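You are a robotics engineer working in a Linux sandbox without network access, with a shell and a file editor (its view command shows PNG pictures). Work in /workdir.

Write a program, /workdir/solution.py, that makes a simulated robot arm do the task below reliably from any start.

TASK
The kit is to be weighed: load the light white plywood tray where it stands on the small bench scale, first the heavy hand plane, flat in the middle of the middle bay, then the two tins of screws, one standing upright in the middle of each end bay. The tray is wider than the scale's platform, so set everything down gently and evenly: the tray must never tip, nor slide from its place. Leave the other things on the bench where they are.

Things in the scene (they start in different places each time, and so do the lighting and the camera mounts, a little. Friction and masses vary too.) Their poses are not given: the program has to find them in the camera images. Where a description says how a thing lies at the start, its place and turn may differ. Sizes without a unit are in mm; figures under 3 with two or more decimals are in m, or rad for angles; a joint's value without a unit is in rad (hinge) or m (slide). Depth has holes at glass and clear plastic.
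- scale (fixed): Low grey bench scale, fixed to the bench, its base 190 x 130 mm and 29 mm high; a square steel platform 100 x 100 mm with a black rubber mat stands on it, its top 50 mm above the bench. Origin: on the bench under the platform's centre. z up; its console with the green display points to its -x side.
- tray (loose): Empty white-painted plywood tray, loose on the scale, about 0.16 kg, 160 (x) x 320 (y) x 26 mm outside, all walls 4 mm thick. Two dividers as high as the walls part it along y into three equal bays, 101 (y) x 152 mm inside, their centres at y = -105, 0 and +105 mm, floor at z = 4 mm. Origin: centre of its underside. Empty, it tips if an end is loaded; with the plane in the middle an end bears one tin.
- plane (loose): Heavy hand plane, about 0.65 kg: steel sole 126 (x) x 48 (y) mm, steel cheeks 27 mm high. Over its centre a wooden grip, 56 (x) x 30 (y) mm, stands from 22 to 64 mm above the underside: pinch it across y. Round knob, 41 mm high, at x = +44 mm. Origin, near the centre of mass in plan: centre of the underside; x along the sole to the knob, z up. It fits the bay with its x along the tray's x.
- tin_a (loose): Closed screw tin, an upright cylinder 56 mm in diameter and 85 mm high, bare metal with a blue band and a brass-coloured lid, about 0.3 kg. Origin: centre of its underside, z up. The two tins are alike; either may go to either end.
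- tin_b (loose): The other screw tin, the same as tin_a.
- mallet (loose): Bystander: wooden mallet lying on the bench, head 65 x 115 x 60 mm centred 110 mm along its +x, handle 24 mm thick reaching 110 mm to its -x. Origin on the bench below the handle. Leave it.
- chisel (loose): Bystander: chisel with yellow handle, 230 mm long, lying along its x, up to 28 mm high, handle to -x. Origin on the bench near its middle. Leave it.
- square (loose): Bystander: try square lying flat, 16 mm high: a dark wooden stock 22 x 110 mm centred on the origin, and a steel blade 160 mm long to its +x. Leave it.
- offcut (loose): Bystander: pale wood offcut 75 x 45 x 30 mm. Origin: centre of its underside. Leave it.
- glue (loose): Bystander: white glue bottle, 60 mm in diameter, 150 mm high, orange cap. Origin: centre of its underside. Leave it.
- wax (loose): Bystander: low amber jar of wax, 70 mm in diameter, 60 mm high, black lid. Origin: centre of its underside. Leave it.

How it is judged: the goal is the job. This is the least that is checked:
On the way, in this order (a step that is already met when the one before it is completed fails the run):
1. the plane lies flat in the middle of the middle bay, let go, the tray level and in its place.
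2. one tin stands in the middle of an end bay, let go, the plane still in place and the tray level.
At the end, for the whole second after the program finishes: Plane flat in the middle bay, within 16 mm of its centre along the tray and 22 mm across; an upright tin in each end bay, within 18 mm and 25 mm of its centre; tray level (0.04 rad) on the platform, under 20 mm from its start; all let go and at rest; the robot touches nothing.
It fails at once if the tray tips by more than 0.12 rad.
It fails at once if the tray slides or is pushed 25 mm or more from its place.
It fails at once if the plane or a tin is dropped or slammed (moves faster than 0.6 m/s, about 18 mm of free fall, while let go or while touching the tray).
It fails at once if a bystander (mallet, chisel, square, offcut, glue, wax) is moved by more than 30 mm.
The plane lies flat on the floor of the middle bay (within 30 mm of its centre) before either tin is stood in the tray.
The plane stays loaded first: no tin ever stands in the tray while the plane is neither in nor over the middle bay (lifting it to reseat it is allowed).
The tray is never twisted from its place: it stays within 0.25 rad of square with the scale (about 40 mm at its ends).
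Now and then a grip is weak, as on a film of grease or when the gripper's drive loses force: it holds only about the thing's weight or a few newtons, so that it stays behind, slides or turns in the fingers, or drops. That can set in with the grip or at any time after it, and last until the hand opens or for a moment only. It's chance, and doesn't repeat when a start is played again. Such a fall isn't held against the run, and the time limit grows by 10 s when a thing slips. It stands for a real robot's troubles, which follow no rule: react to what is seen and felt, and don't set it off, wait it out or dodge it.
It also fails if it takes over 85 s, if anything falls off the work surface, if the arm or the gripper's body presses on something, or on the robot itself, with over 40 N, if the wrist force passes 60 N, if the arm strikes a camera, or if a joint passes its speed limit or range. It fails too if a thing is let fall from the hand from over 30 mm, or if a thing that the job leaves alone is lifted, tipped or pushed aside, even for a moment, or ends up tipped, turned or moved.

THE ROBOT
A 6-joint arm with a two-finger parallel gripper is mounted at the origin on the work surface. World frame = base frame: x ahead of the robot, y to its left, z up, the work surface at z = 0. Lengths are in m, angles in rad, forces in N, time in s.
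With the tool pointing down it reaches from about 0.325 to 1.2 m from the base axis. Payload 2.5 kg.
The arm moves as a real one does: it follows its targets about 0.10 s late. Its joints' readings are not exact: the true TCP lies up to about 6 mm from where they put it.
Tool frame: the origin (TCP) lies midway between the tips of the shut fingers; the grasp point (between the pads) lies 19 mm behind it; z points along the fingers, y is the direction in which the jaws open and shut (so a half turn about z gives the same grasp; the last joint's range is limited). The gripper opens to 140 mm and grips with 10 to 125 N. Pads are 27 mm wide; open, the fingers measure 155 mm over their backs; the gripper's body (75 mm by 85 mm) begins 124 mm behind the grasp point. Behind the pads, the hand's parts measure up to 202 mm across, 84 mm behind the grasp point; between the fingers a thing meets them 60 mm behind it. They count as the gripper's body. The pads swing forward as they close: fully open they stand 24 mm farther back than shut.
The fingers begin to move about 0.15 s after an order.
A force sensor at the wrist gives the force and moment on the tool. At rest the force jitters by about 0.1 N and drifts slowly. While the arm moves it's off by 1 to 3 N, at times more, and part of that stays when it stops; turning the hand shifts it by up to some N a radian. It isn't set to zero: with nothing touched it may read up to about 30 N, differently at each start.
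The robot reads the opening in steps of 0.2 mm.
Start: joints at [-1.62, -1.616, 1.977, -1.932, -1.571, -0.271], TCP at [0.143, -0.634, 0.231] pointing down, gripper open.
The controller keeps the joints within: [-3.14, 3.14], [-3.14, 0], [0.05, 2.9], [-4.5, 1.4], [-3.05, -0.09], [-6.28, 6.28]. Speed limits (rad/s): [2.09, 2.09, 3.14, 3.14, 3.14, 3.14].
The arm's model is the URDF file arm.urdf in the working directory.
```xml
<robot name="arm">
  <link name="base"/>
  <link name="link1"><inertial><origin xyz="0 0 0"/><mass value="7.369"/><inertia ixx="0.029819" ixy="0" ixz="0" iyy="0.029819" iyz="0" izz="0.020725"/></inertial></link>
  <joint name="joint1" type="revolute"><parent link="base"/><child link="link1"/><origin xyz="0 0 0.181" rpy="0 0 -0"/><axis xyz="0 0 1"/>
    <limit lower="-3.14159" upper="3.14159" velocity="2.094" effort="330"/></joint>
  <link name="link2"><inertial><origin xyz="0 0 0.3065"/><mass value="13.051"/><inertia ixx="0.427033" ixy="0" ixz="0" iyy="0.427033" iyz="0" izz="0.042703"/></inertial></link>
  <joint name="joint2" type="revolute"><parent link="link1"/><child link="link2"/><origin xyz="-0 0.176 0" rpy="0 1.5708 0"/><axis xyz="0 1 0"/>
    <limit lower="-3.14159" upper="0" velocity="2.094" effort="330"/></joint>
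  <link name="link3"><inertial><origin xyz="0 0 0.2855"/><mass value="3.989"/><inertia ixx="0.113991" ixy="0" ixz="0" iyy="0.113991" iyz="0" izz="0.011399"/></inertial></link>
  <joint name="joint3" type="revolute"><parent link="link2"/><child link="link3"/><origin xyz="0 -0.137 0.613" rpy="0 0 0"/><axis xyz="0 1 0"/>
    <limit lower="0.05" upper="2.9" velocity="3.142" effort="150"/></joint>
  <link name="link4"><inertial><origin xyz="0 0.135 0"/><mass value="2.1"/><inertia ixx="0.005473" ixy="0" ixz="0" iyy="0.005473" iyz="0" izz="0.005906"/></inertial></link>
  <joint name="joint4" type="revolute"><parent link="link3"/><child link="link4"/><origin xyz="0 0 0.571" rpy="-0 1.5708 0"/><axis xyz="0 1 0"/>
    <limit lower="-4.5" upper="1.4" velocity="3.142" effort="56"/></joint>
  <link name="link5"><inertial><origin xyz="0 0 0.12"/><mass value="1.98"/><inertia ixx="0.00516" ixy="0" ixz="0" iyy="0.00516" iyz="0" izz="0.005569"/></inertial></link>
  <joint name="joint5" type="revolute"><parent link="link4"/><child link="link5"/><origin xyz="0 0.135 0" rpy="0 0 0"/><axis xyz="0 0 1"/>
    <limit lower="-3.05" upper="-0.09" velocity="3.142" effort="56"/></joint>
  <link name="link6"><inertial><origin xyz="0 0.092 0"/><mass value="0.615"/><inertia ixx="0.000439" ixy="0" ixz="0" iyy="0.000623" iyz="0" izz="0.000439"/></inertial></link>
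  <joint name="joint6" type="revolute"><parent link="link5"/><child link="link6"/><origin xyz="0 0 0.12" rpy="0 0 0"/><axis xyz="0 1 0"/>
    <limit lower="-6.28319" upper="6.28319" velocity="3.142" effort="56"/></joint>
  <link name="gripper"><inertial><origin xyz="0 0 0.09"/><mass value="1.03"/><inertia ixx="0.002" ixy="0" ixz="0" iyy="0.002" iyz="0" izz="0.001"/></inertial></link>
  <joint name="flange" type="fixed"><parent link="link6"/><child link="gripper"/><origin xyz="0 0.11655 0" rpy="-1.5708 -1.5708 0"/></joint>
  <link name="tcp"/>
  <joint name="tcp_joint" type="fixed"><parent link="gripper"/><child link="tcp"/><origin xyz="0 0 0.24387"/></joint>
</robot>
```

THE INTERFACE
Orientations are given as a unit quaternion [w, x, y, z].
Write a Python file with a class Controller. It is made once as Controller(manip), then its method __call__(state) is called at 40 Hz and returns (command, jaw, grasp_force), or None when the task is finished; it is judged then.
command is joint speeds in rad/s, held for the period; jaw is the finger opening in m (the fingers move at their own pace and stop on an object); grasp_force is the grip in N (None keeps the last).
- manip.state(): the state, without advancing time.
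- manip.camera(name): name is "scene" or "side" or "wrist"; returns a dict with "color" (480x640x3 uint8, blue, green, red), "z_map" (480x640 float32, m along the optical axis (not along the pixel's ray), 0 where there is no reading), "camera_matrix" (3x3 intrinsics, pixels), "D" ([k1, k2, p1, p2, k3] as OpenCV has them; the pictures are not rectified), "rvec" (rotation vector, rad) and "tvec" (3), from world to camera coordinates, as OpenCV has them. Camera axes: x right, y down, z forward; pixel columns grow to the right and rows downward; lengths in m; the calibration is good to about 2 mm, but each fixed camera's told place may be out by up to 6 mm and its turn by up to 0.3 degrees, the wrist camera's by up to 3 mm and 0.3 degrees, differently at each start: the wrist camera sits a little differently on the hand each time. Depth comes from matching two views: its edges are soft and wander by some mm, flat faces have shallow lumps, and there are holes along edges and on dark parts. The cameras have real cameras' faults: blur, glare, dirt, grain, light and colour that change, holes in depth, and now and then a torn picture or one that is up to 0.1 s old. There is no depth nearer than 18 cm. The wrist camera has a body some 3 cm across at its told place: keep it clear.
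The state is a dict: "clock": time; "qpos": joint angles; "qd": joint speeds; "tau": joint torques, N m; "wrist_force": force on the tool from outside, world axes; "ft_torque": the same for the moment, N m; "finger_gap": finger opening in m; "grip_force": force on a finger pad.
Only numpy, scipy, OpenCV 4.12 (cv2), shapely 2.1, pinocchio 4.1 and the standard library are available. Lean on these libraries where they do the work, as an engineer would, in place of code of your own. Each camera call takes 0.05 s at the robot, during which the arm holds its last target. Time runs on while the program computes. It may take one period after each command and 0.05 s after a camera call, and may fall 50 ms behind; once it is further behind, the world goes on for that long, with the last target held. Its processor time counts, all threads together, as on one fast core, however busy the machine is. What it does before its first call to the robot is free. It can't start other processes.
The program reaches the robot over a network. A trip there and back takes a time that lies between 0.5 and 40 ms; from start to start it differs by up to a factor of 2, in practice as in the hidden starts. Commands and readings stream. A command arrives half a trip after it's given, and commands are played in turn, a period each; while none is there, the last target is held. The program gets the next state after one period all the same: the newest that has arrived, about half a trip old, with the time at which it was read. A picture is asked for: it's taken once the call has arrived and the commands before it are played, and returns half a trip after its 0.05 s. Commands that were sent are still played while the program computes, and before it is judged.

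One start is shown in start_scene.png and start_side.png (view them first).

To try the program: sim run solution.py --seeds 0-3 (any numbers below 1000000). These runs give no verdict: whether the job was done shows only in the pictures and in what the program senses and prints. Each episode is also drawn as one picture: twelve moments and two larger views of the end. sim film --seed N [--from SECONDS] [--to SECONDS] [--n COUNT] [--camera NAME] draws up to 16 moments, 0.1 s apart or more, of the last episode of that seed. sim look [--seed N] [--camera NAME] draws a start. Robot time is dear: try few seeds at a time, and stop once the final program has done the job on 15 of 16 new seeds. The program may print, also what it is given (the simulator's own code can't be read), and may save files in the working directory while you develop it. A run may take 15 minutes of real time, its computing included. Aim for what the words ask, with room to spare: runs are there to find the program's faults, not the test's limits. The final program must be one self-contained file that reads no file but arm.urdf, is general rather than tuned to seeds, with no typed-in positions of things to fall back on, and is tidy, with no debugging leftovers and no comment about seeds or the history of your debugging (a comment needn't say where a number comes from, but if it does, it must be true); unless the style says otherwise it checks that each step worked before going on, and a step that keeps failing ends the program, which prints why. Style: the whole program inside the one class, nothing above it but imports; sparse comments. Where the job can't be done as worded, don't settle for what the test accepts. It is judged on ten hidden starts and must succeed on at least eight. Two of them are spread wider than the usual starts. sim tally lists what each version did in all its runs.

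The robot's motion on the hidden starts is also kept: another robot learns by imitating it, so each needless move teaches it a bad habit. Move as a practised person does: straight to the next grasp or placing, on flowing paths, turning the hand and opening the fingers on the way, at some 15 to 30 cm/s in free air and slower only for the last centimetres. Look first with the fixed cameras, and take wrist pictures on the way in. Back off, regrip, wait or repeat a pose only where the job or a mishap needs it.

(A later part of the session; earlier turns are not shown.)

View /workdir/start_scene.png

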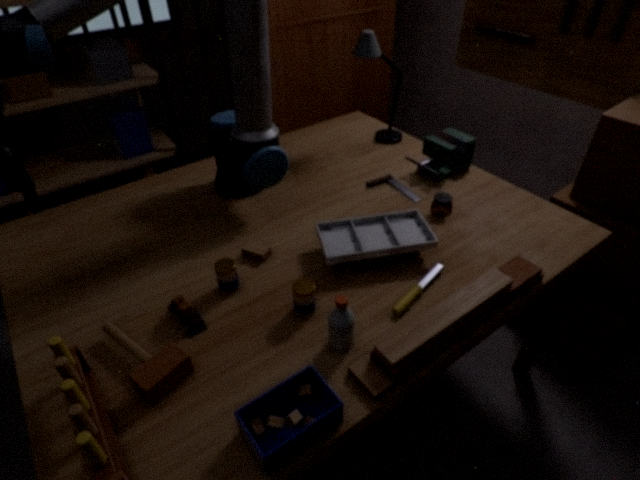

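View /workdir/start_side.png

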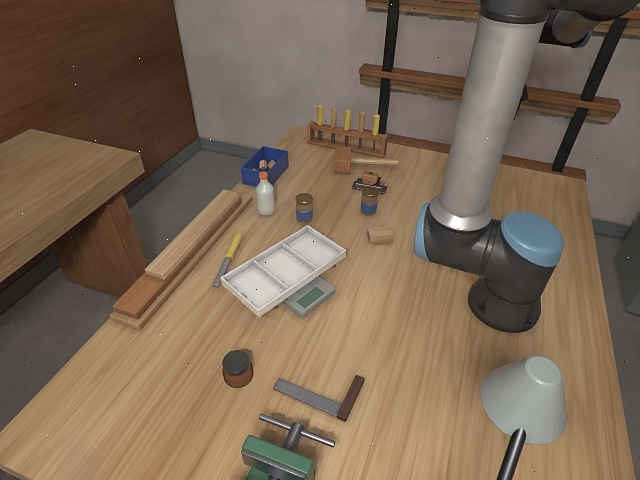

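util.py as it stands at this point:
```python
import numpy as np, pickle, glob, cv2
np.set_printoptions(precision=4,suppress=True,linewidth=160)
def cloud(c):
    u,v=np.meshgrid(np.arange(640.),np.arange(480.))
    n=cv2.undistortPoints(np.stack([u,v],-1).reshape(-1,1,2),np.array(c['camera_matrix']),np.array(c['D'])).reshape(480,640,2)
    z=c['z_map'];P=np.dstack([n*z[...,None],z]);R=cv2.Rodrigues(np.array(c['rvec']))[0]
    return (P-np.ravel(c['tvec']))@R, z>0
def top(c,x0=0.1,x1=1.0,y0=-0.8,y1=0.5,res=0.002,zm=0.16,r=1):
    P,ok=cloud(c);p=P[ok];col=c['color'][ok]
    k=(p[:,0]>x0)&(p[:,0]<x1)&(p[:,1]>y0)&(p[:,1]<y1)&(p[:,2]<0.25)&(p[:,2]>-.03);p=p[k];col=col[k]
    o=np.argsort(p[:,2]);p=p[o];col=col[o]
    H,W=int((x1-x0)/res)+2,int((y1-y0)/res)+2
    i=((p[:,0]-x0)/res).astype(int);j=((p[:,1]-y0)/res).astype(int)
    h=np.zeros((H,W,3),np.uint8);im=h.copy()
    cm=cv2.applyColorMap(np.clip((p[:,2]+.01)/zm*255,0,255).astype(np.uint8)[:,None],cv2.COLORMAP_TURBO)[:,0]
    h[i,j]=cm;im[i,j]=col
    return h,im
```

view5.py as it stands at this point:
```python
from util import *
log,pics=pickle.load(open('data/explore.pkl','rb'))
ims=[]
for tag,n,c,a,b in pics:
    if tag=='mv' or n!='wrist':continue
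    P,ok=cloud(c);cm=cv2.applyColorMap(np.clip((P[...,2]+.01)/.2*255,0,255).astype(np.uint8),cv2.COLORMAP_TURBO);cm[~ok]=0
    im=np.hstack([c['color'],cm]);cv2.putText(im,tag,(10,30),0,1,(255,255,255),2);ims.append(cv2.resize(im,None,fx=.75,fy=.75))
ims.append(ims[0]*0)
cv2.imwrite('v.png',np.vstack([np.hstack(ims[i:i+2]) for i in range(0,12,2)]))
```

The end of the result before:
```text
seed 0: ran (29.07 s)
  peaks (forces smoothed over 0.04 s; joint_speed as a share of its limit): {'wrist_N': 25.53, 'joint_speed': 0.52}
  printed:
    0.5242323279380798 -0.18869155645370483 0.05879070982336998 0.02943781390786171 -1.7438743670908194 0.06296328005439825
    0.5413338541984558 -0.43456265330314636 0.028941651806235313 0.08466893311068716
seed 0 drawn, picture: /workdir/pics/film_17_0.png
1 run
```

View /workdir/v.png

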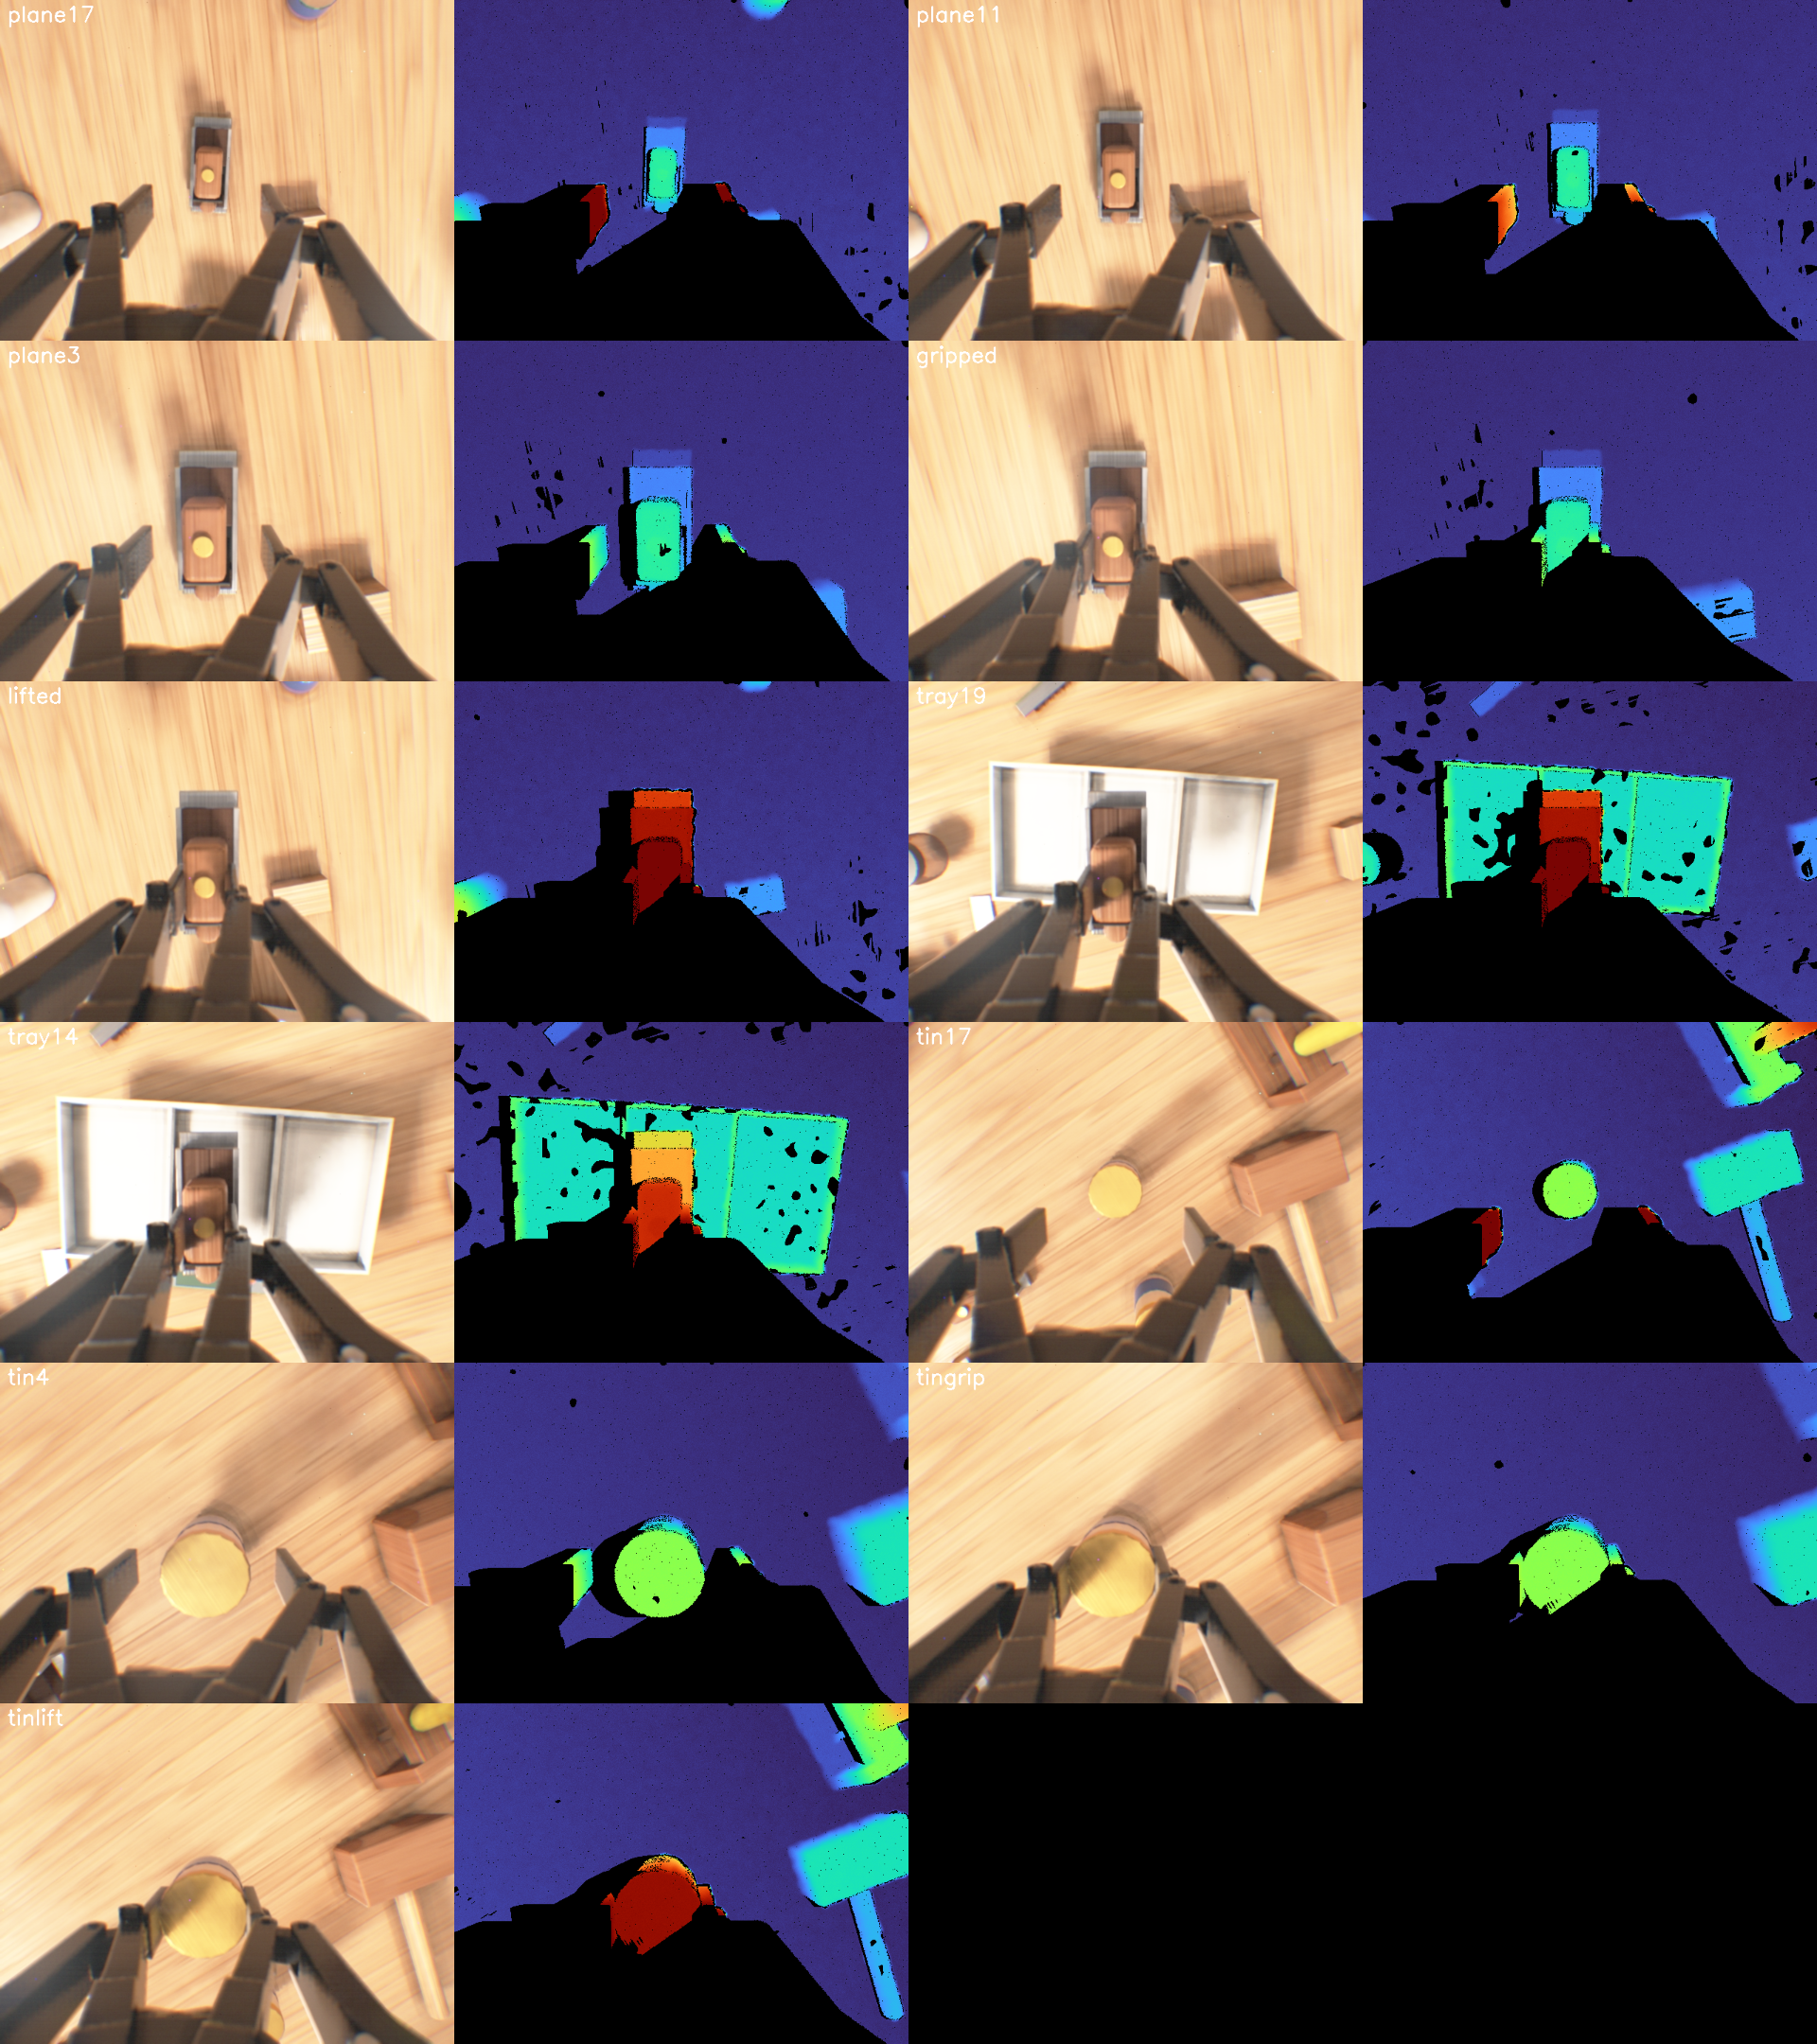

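```bash
cd /workdir; cat > plot.py <<'E'
import numpy as np,cv2
def plot(t,series,fn='p.png',W=1800,h=220):
    ims=[]
    for name,Y in series:
        Y=np.array(Y,float).reshape(len(t),-1);im=np.full((h,W,3),255,np.uint8);lo,hi=np.nanmin(Y),np.nanmax(Y)+1e-9
        X=(np.array(t)-t[0])/(t[-1]-t[0])*(W-80)+70
        step=1 if t[-1]-t[0]>6 else .2
        for s in np.arange(np.ceil(t[0]),t[-1],step):
            x=int((s-t[0])/(t[-1]-t[0])*(W-80)+70);cv2.line(im,(x,0),(x,h),(225,225,225));cv2.putText(im,'%g'%round(s,1),(x,h-2),0,.35,(0,0,0))
        for v in np.linspace(lo,hi,5):
            y=int(h-12-(v-lo)/(hi-lo)*(h-24));cv2.line(im,(70,y),(W,y),(225,225,225));cv2.putText(im,'%.3g'%v,(0,y+4),0,.4,(0,0,0))
        for k in range(Y.shape[1]):
            cv2.polylines(im,[np.c_[X,h-12-(Y[:,k]-lo)/(hi-lo)*(h-24)].astype(np.int32)],False,[(0,0,220),(0,150,0),(220,0,0),(0,0,0)][k%4])
        cv2.putText(im,name,(80,14),0,.5,(0,0,0));ims.append(im)
    cv2.imwrite(fn,np.vstack(ims))
E
cat > view6.py <<'E'
from util import *
from plot import plot
import pinocchio as pin
log,pics=pickle.load(open('data/explore.pkl','rb'))
g=lambda k:np.array([l[k] for l in log]);t=g('clock');F=g('wrist_force')-log[0]['wrist_force']
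plot(t,[('p',g('p')),('err',g('p')-g('x')[:,:3]),('F',np.clip(F,-10,10)),('M',g('ft_torque')-log[0]['ft_torque']),('gap',np.c_[g('finger_gap'),g('jaw')]),('grip',g('grip_force'))])
for i in range(len(t)):
    if F[i,2]>3: break
for j in range(i-14,i+26): print(round(t[j],3),g('x')[j,2].round(4),g('p')[j,2].round(5),F[j],g('finger_gap')[j])
m=pin.buildModelFromUrdf('arm.urdf');dd=m.createData()
def cam(q):
    pin.framesForwardKinematics(m,dd,q);T=dd.oMf[m.getFrameId('tcp')];return T.act(np.array([0.0652,0.0158,-0.2233]))
for tag,n,c,a,b in pics:
    if n!='wrist':continue
    o=-cv2.Rodrigues(c['rvec'])[0].T@c['tvec']
    P,ok=cloud(c);p=P[ok];k=p[(np.hypot(p[:,0]-.524,p[:,1]+.189)<.05)&(p[:,2]>.054)&(p[:,2]<.07)]
    q=p[abs(p[:,2])<.01];A=np.c_[q[:,:2]-o[:2],np.ones(len(q))];w=np.linalg.lstsq(A,q[:,2],rcond=None)[0]
    print(tag,round(a['clock'],3),round(b['clock'],3),o,o-cam(a['qpos']),o-cam(b['qpos']),k.mean(0) if len(k) else '',w)
E
python3 view6.py
```

View /workdir/p.png

View /workdir/pics/film_17_0.png

```text
5.808 0.033 0.03296 [ 0.5096  0.0366 -0.1122] 0.080013
5.833 0.033 0.03296 [ 0.4514 -0.1313 -0.1279] 0.080013
5.858 0.033 0.03295 [ 0.4824 -0.0472 -0.0415] 0.080013
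5.883 0.033 0.03298 [ 0.4774 -0.1971 -0.0371] 0.080013
5.908 0.033 0.03298 [ 0.4398 -0.0495 -0.106 ] 0.080013
5.933 0.033 0.03298 [ 0.4962  0.0153 -0.161 ] 0.080013
5.958 0.033 0.03296 [ 0.4438 -0.0559 -0.3434] 0.07589599999999999
5.983 0.033 0.03296 [ 0.3791 -0.1644 -0.2271] 0.070168
6.008 0.033 0.03296 [ 0.4021 -0.0786 -0.165 ] 0.063903
6.033 0.033 0.03297 [ 0.5243 -0.141  -0.2081] 0.057637999999999995
6.058 0.033 0.03298 [ 0.4908 -0.1477 -0.1837] 0.051372999999999995
6.083 0.033 0.03298 [ 0.4882 -0.0896 -0.2298] 0.045107999999999995
6.108 0.033 0.03299 [ 0.4449 -0.2302 -0.0633] 0.038842999999999996
6.133 0.033 0.03299 [ 0.4237 -0.1596 -0.1176] 0.032577999999999996
6.158 0.033 0.03317 [-5.7817  4.5828 25.3497] 0.027923999999999997
6.183 0.033 0.03333 [0.26   1.3881 6.6977] 0.027923999999999997
6.208 0.033 0.03333 [0.3899 0.6288 6.3566] 0.027923999999999997
6.233 0.033 0.03331 [0.3819 0.6491 6.1835] 0.027923999999999997
6.258 0.033 0.03332 [0.4513 0.6607 6.073 ] 0.027923999999999997
6.283 0.033 0.03334 [0.2922 0.6662 5.9994] 0.027923999999999997
6.308 0.033 0.03335 [0.3959 0.6436 5.9984] 0.027923999999999997
6.333 0.033 0.03332 [0.521  0.5837 6.0288] 0.027923999999999997
6.358 0.033 0.03333 [0.5021 0.623  5.9961] 0.027923999999999997
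6.383 0.033 0.03333 [0.4523 0.6705 5.9732] 0.027923999999999997
6.408 0.033 0.03333 [0.51   0.6858 6.0403] 0.027923999999999997
6.433 0.033 0.03334 [0.4389 0.5964 6.0779] 0.027923999999999997
6.458 0.033 0.03335 [0.4637 0.5828 6.005 ] 0.027923999999999997
6.483 0.033 0.03333 [0.4434 0.6924 6.0786] 0.027923999999999997
6.508 0.033 0.03335 [0.3949 0.5801 6.0832] 0.027923999999999997
6.533 0.033 0.03333 [0.4856 0.596  6.1776] 0.027923999999999997
6.558 0.033 0.03333 [0.4931 0.5447 5.9741] 0.027923999999999997
6.583 0.033 0.03332 [0.558  0.6724 6.1387] 0.027923999999999997
6.608 0.033 0.03334 [0.5415 0.7477 5.9622] 0.027923999999999997
6.633 0.033 0.03332 [0.4232 0.7326 6.1384] 0.027923999999999997
6.658 0.033 0.03333 [0.4495 0.7167 6.1339] 0.027923999999999997
6.683 0.033 0.03334 [0.5907 0.5844 6.04  ] 0.027923999999999997
6.708 0.033 0.03333 [0.3265 0.6632 5.9774] 0.027923999999999997
6.733 0.033 0.03334 [0.5698 0.6058 6.2144] 0.027923999999999997
6.758 0.033 0.03335 [0.4751 0.6354 6.1675] 0.027923999999999997
6.783 0.033 0.03332 [0.4244 0.7326 6.1283] 0.027923999999999997
mv 1.5 1.55 [ 0.2995 -0.5047  0.4272] [ 0. -0. -0.] [-0.0104 -0.0131  0.0018]  [ 0.0067  0.0124 -0.0012]
mv 1.8 1.85 [ 0.3542 -0.4361  0.4177] [ 0. -0. -0.] [-0.01   -0.0128  0.0018]  [ 0.005   0.0125 -0.0012]
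mv 2.1 2.15 [ 0.4049 -0.3722  0.4088] [ 0. -0. -0.] [-0.0087 -0.0111  0.0015] [ 0.5216 -0.1959  0.0644] [ 0.0033  0.0129 -0.0013]
mv 2.4 2.45 [ 0.4465 -0.3198  0.4017] [ 0. -0. -0.] [-0.0065 -0.0083  0.0011] [ 0.5236 -0.1934  0.063 ] [ 0.002   0.0123 -0.0012]
mv 2.7 2.75 [ 0.4752 -0.2834  0.3967] [ 0. -0. -0.] [-0.0039 -0.005   0.0007] [ 0.5233 -0.1925  0.0628] [ 0.001   0.0119 -0.0012]
mv 3.0 3.05 [ 0.4903 -0.2644  0.394 ] [ 0. -0. -0.] [-0.0015 -0.0019  0.0003] [ 0.5236 -0.1921  0.0628] [ 0.0006  0.0115 -0.0011]
plane17 3.7 3.758 [ 0.4946 -0.2589  0.3933] [ 0. -0. -0.] [ 0. -0. -0.] [ 0.524  -0.1913  0.0627] [ 0.0005  0.0116 -0.0011]
plane11 4.608 4.658 [ 0.4975 -0.2502  0.3333] [ 0. -0.  0.] [ 0. -0. -0.] [ 0.5234 -0.1917  0.0625] [ 0.0005  0.0115 -0.0013]
plane3 5.733 5.783 [ 0.4975 -0.2502  0.2562] [ 0. -0. -0.] [ 0. -0. -0.] [ 0.5258 -0.1942  0.0622] [ 0.0005  0.0116 -0.0015]
gripped 6.958 7.008 [ 0.4977 -0.2504  0.2566] [ 0. -0. -0.] [ 0. -0. -0.] [ 0.5229 -0.2017  0.0624] [ 0.0003  0.0118 -0.0015]
lifted 8.283 8.333 [ 0.4973 -0.2501  0.4126] [ 0. -0.  0.] [ 0. -0. -0.]  [ 0.0005  0.0111 -0.001 ]
mv 9.833 9.883 [ 0.5529 -0.0001  0.4126] [ 0.  0. -0.] [-0.0026 -0.0151 -0.    ]  [-0.0058  0.0116 -0.001 ]
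mv 10.133 10.183 [0.5654 0.0754 0.4126] [ 0.  0. -0.] [-0.0017 -0.0127  0.    ]  [-0.0079  0.0108 -0.0011]
mv 10.433 10.483 [0.573  0.1333 0.4126] [ 0.  0. -0.] [-0.0009 -0.0083 -0.0001]  [-0.0091  0.0098 -0.0011]
mv 10.733 10.783 [0.5764 0.1659 0.4126] [ 0.  0. -0.] [-0.0003 -0.0033 -0.    ]  [-0.0096  0.0092 -0.0011]
tray19 11.308 11.358 [0.5774 0.1757 0.4126] [ 0.  0. -0.] [ 0.  0. -0.]  [-0.0097  0.009  -0.0011]
tray14 12.308 12.367 [0.5774 0.1756 0.3626] [ 0.  0. -0.] [ 0. -0. -0.]  [-0.0098  0.0091 -0.0013]
tin17 20.992 21.042 [ 0.5809 -0.4879  0.3933] [0. 0. 0.] [ 0.  0. -0.]  [ 0.0017  0.0103 -0.0008]
tin4 22.242 22.292 [ 0.5863 -0.4844  0.2629] [0.0001 0.     0.    ] [ 0.  0. -0.]  [ 0.0019  0.0074 -0.0013]
tingrip 23.467 23.517 [ 0.5864 -0.4846  0.2634] [ 0.  0. -0.] [ 0.  0. -0.]  [ 0.0024  0.0071 -0.0014]
tinlift 24.592 24.642 [ 0.5862 -0.4843  0.363 ] [ 0.  0. -0.] [0. 0. 0.]  [ 0.0025  0.0079 -0.0008]
```

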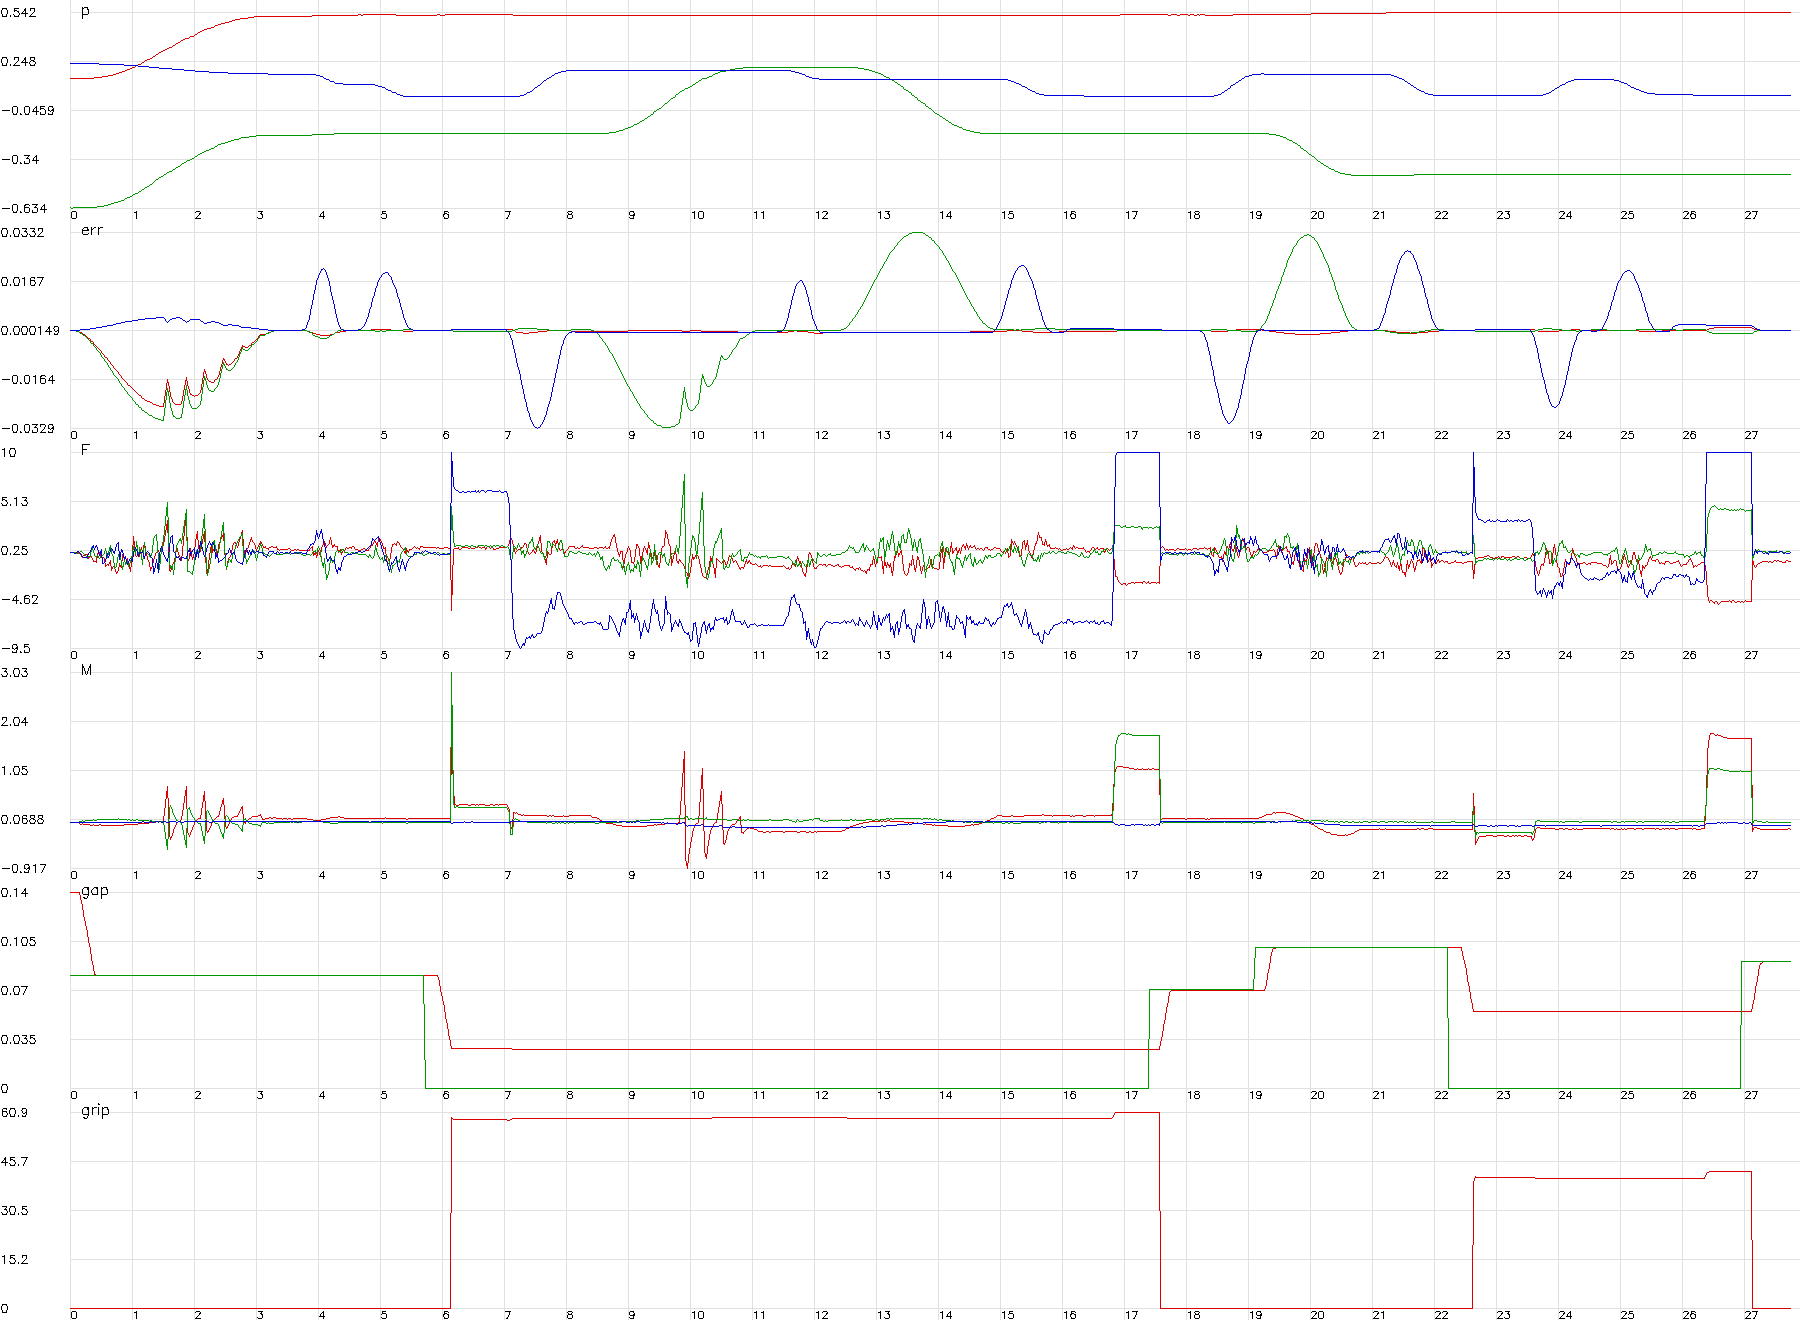

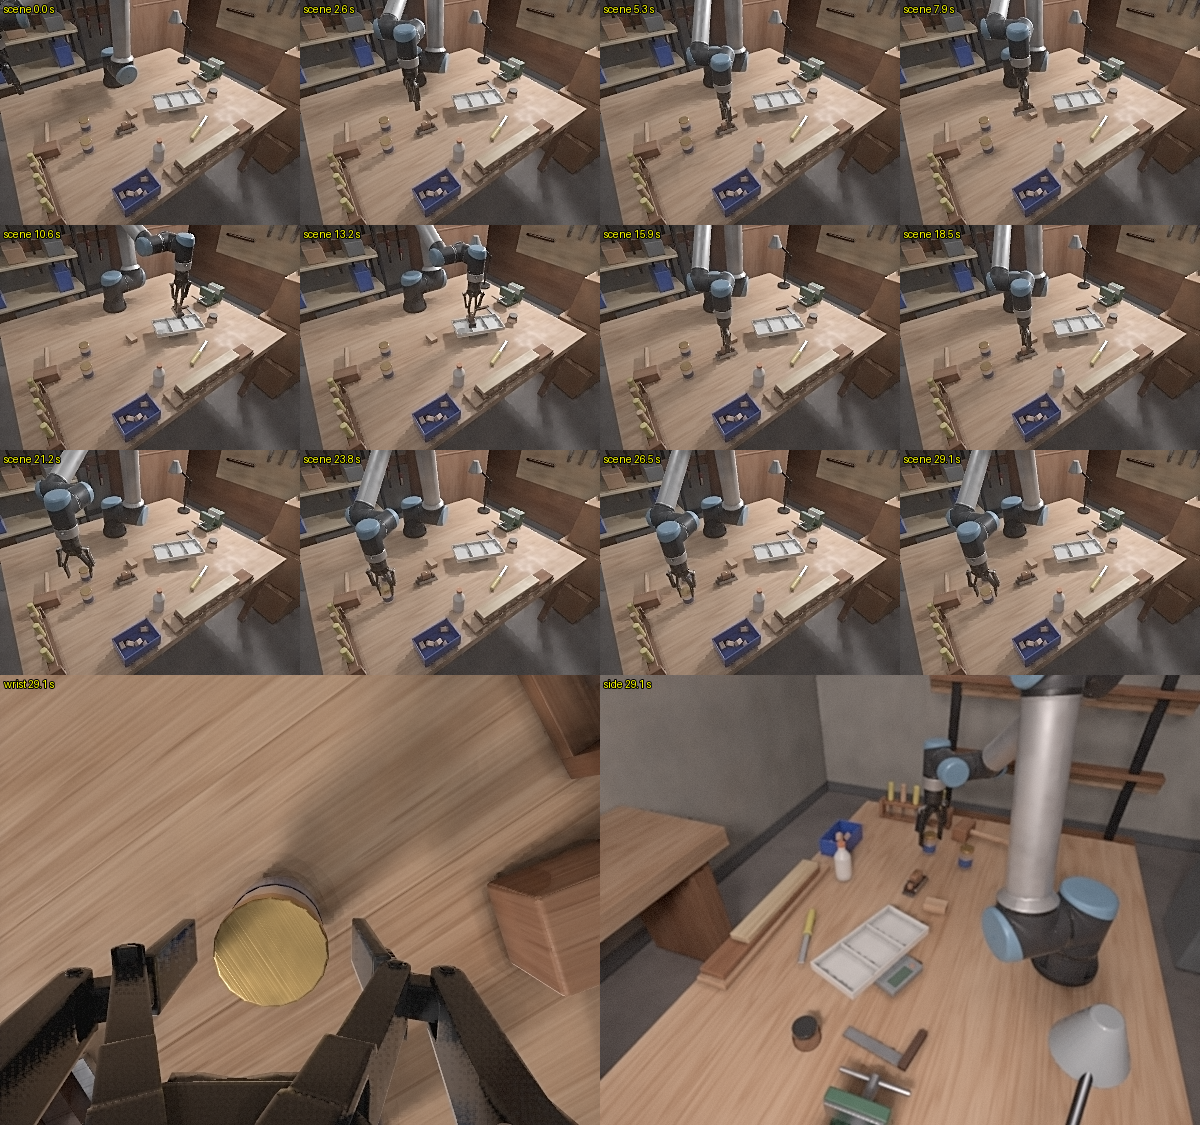

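```bash
cd /workdir; cat > view7.py <<'E'
from util import *
log,pics=pickle.load(open('data/explore.pkl','rb'))
g=lambda k:np.array([l[k] for l in log]);t=g('clock');F=g('wrist_force')-log[0]['wrist_force']
for a,b in [(16.6,17.0),(17.3,17.75),(26.1,26.55),(22.35,22.8)]:
  for j in np.where((t>a)&(t<b))[0]: print(round(t[j],3),g('x')[j,2].round(5),g('p')[j,2].round(5),F[j],g('finger_gap')[j].round(4),g('grip_force')[j].round(1),g('jaw')[j])
  print()
c=[p for p in pics if p[0]=='plane11'][0][2]
P,ok=cloud(c);p=P[ok]-[.5242,-.1887,0];a=-1.7439;p=p@np.array([[np.cos(a),-np.sin(a),0],[np.sin(a),np.cos(a),0],[0,0,1]])
p=p[(abs(p[:,0])<.09)&(abs(p[:,1])<.04)]
im=np.full((900,1400,3),255,np.uint8)
for q in p:
    col=tuple(int(v) for v in cv2.applyColorMap(np.uint8([[np.clip(q[2]/.07*255,0,255)]]),cv2.COLORMAP_TURBO)[0,0])
    cv2.circle(im,(int(450+q[0]*5000),int(220+q[1]*5000)),2,col,-1)
    if abs(q[1])<.012:cv2.circle(im,(int(450+q[0]*5000),int(850-q[2]*5000)),1,col,-1)
    if abs(q[0])<.045:cv2.circle(im,(int(1150+q[1]*5000),int(850-q[2]*5000)),1,col,-1)
for k in range(0,8):cv2.line(im,(0,850-k*50),(1400,850-k*50),(200,200,200))
for k in range(-8,9):cv2.line(im,(450+k*50,0),(450+k*50,900),(200,200,200))
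cv2.imwrite('v.png',im)
E
python3 view7.py
```

View /workdir/v.png

```text
16.617 0.03496 0.03558 [ 0.4021 -0.1646 -7.0966] 0.0277 59.1 0.0
16.642 0.03471 0.0353 [ 0.4257  0.1284 -6.8834] 0.0277 59.1 0.0
16.667 0.03446 0.03506 [ 0.3659  0.1481 -6.7895] 0.0277 59.1 0.0
16.692 0.03421 0.03483 [ 0.0363  0.256  -7.0565] 0.0277 59.1 0.0
16.717 0.03396 0.03456 [ 0.3028  0.4126 -6.9806] 0.0277 59.1 0.0
16.742 0.03371 0.03434 [ 0.4145  0.0715 -7.0047] 0.0277 59.1 0.0
16.767 0.03346 0.03407 [ 0.1825 -0.0798 -7.0284] 0.0277 59.1 0.0
16.792 0.03321 0.0338 [ 0.3977 -0.1057 -7.2626] 0.0277 59.1 0.0
16.817 0.03296 0.03356 [ 0.4788  0.1083 -6.3736] 0.0277 59.1 0.0
16.842 0.03296 0.03337 [-0.9861  2.7126  3.2595] 0.0277 60.1 0.0
16.867 0.03296 0.03332 [-2.4215  2.6536  9.6307] 0.0277 60.7 0.0
16.892 0.03296 0.03327 [-2.4949  2.6894 11.726 ] 0.0277 60.9 0.0
16.917 0.03296 0.03328 [-2.906   2.6999 11.849 ] 0.0277 60.9 0.0
16.942 0.03296 0.03329 [-3.1225  2.5951 11.8664] 0.0277 60.9 0.0
16.967 0.03296 0.03329 [-3.1943  2.5381 11.7469] 0.0277 60.9 0.0
16.992 0.03296 0.03329 [-3.094   2.5434 11.6498] 0.0277 60.9 0.0

17.317 0.03296 0.03333 [-2.9181  2.4438 11.0223] 0.0277 60.9 0.0
17.342 0.03296 0.03331 [-2.9617  2.5384 11.0669] 0.0277 60.9 0.0
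17.367 0.03296 0.03329 [-3.0946  2.5383 10.9991] 0.0277 60.9 0.0
17.392 0.03296 0.0333 [-2.9033  2.4086 11.1371] 0.0277 60.9 0.0
17.417 0.03296 0.0333 [-3.0523  2.4752 10.9227] 0.0277 60.9 0.07
17.442 0.03296 0.03331 [-3.0252  2.4852 11.0307] 0.0277 60.9 0.07
17.467 0.03296 0.03331 [-2.9828  2.3973 11.1055] 0.0277 60.9 0.07
17.492 0.03296 0.0333 [-3.0278  2.4705 11.0268] 0.0277 60.9 0.07
17.517 0.03296 0.03333 [-3.0739  2.5526 11.0948] 0.0277 60.9 0.07
17.542 0.03296 0.0333 [-2.9731  2.4803 11.1895] 0.0277 60.9 0.07
17.567 0.03296 0.03329 [-3.0433  2.5643 10.8412] 0.0277 60.9 0.07
17.592 0.03296 0.03317 [ 0.3676 -0.1194 -0.8615] 0.0319 0.0 0.07
17.617 0.03296 0.03308 [ 0.5555  0.0268 -0.184 ] 0.0378 0.0 0.07
17.642 0.03296 0.03303 [ 0.5126 -0.0952 -0.0949] 0.0439 0.0 0.07
17.667 0.03296 0.03303 [ 0.2461 -0.2376  0.0452] 0.0501 0.0 0.07
17.692 0.03296 0.03303 [ 0.3074 -0.139  -0.0335] 0.0564 0.0 0.07
17.717 0.03296 0.03297 [ 0.1797  0.0504 -0.0803] 0.0626 0.0 0.07
17.742 0.03296 0.03298 [ 0.2611 -0.2205  0.0435] 0.0682 0.0 0.07

26.117 0.04317 0.04517 [-0.7214 -0.4573 -2.532 ] 0.0546 40.2 0.0
26.142 0.04267 0.04466 [-0.5728 -0.2806 -3.1782] 0.0546 40.2 0.0
26.167 0.04217 0.04414 [-0.9508 -0.2124 -3.108 ] 0.0546 40.2 0.0
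26.192 0.04167 0.04364 [-1.4673 -0.2314 -3.1386] 0.0546 40.2 0.0
26.217 0.04117 0.04315 [-1.3344  0.0966 -3.1167] 0.0546 40.2 0.0
26.242 0.04067 0.04264 [-1.4244 -0.2098 -2.5355] 0.0546 40.2 0.0
26.267 0.04017 0.04214 [-1.163  -0.0362 -2.9084] 0.0546 40.2 0.0
26.292 0.03967 0.04164 [-1.1062  0.0919 -2.9881] 0.0546 40.2 0.0
26.317 0.03917 0.04116 [-1.0398 -0.2937 -3.0164] 0.0546 40.2 0.0
26.342 0.03867 0.04064 [-1.0027 -0.443  -2.8566] 0.0546 40.2 0.0
26.367 0.03817 0.04013 [-1.0058 -0.6937 -2.7024] 0.0546 40.2 0.0
26.392 0.03817 0.03985 [-2.1368  0.3406 13.8268] 0.0546 41.5 0.0
26.417 0.03817 0.03977 [-4.2513  3.3459 20.8793] 0.0546 42.1 0.0
26.442 0.03817 0.03977 [-4.9498  4.0836 25.3872] 0.0546 42.5 0.0
26.467 0.03817 0.03976 [-4.7638  4.4168 25.9718] 0.0546 42.6 0.0
26.492 0.03817 0.03975 [-4.9104  4.6127 25.849 ] 0.0546 42.5 0.0
26.517 0.03817 0.03976 [-5.0944  4.6673 25.2693] 0.0546 42.5 0.0
26.542 0.03817 0.03974 [-4.8747  4.5523 24.9155] 0.0546 42.5 0.0

22.367 0.03967 0.03965 [-0.9636  0.2076  0.1177] 0.1001 0.0 0.0
22.392 0.03967 0.03967 [-1.0275 -0.0735 -0.0087] 0.1001 0.0 0.0
22.417 0.03967 0.03966 [-0.995  -0.0259  0.0408] 0.1001 0.0 0.0
22.442 0.03967 0.03968 [-0.9588  0.0773 -0.007 ] 0.1001 0.0 0.0
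22.467 0.03967 0.03967 [-1.0456 -0.0235 -0.2669] 0.0959 0.0 0.0
22.492 0.03967 0.03968 [-0.9444  0.0304 -0.2566] 0.09 0.0 0.0
22.517 0.03967 0.03968 [-1.016   0.1452 -0.1401] 0.084 0.0 0.0
22.542 0.03967 0.03967 [-0.8902 -0.1284 -0.2004] 0.0777 0.0 0.0
22.567 0.03967 0.03967 [-0.9107 -0.0759 -0.1177] 0.0714 0.0 0.0
22.592 0.03967 0.0397 [-0.9094  0.0234  0.0046] 0.0652 0.0 0.0
22.617 0.03967 0.03969 [-0.9371 -0.0133 -0.0891] 0.0589 0.0 0.0
22.642 0.03967 0.0398 [-2.5531  1.7409 10.0377] 0.0546 38.9 0.0
22.667 0.03967 0.04006 [-0.6514 -1.2007  4.1101] 0.0546 40.9 0.0
22.692 0.03967 0.04002 [-0.628  -0.8712  3.7443] 0.0546 40.6 0.0
22.717 0.03967 0.04002 [-0.5004 -0.7775  3.297 ] 0.0546 40.7 0.0
22.742 0.03967 0.04003 [-0.4909 -0.7973  3.2382] 0.0546 40.7 0.0
22.767 0.03967 0.04003 [-0.5146 -0.7456  3.1766] 0.0546 40.7 0.0
22.792 0.03967 0.04005 [-0.5132 -0.674   3.0883] 0.0546 40.7 0.0
```

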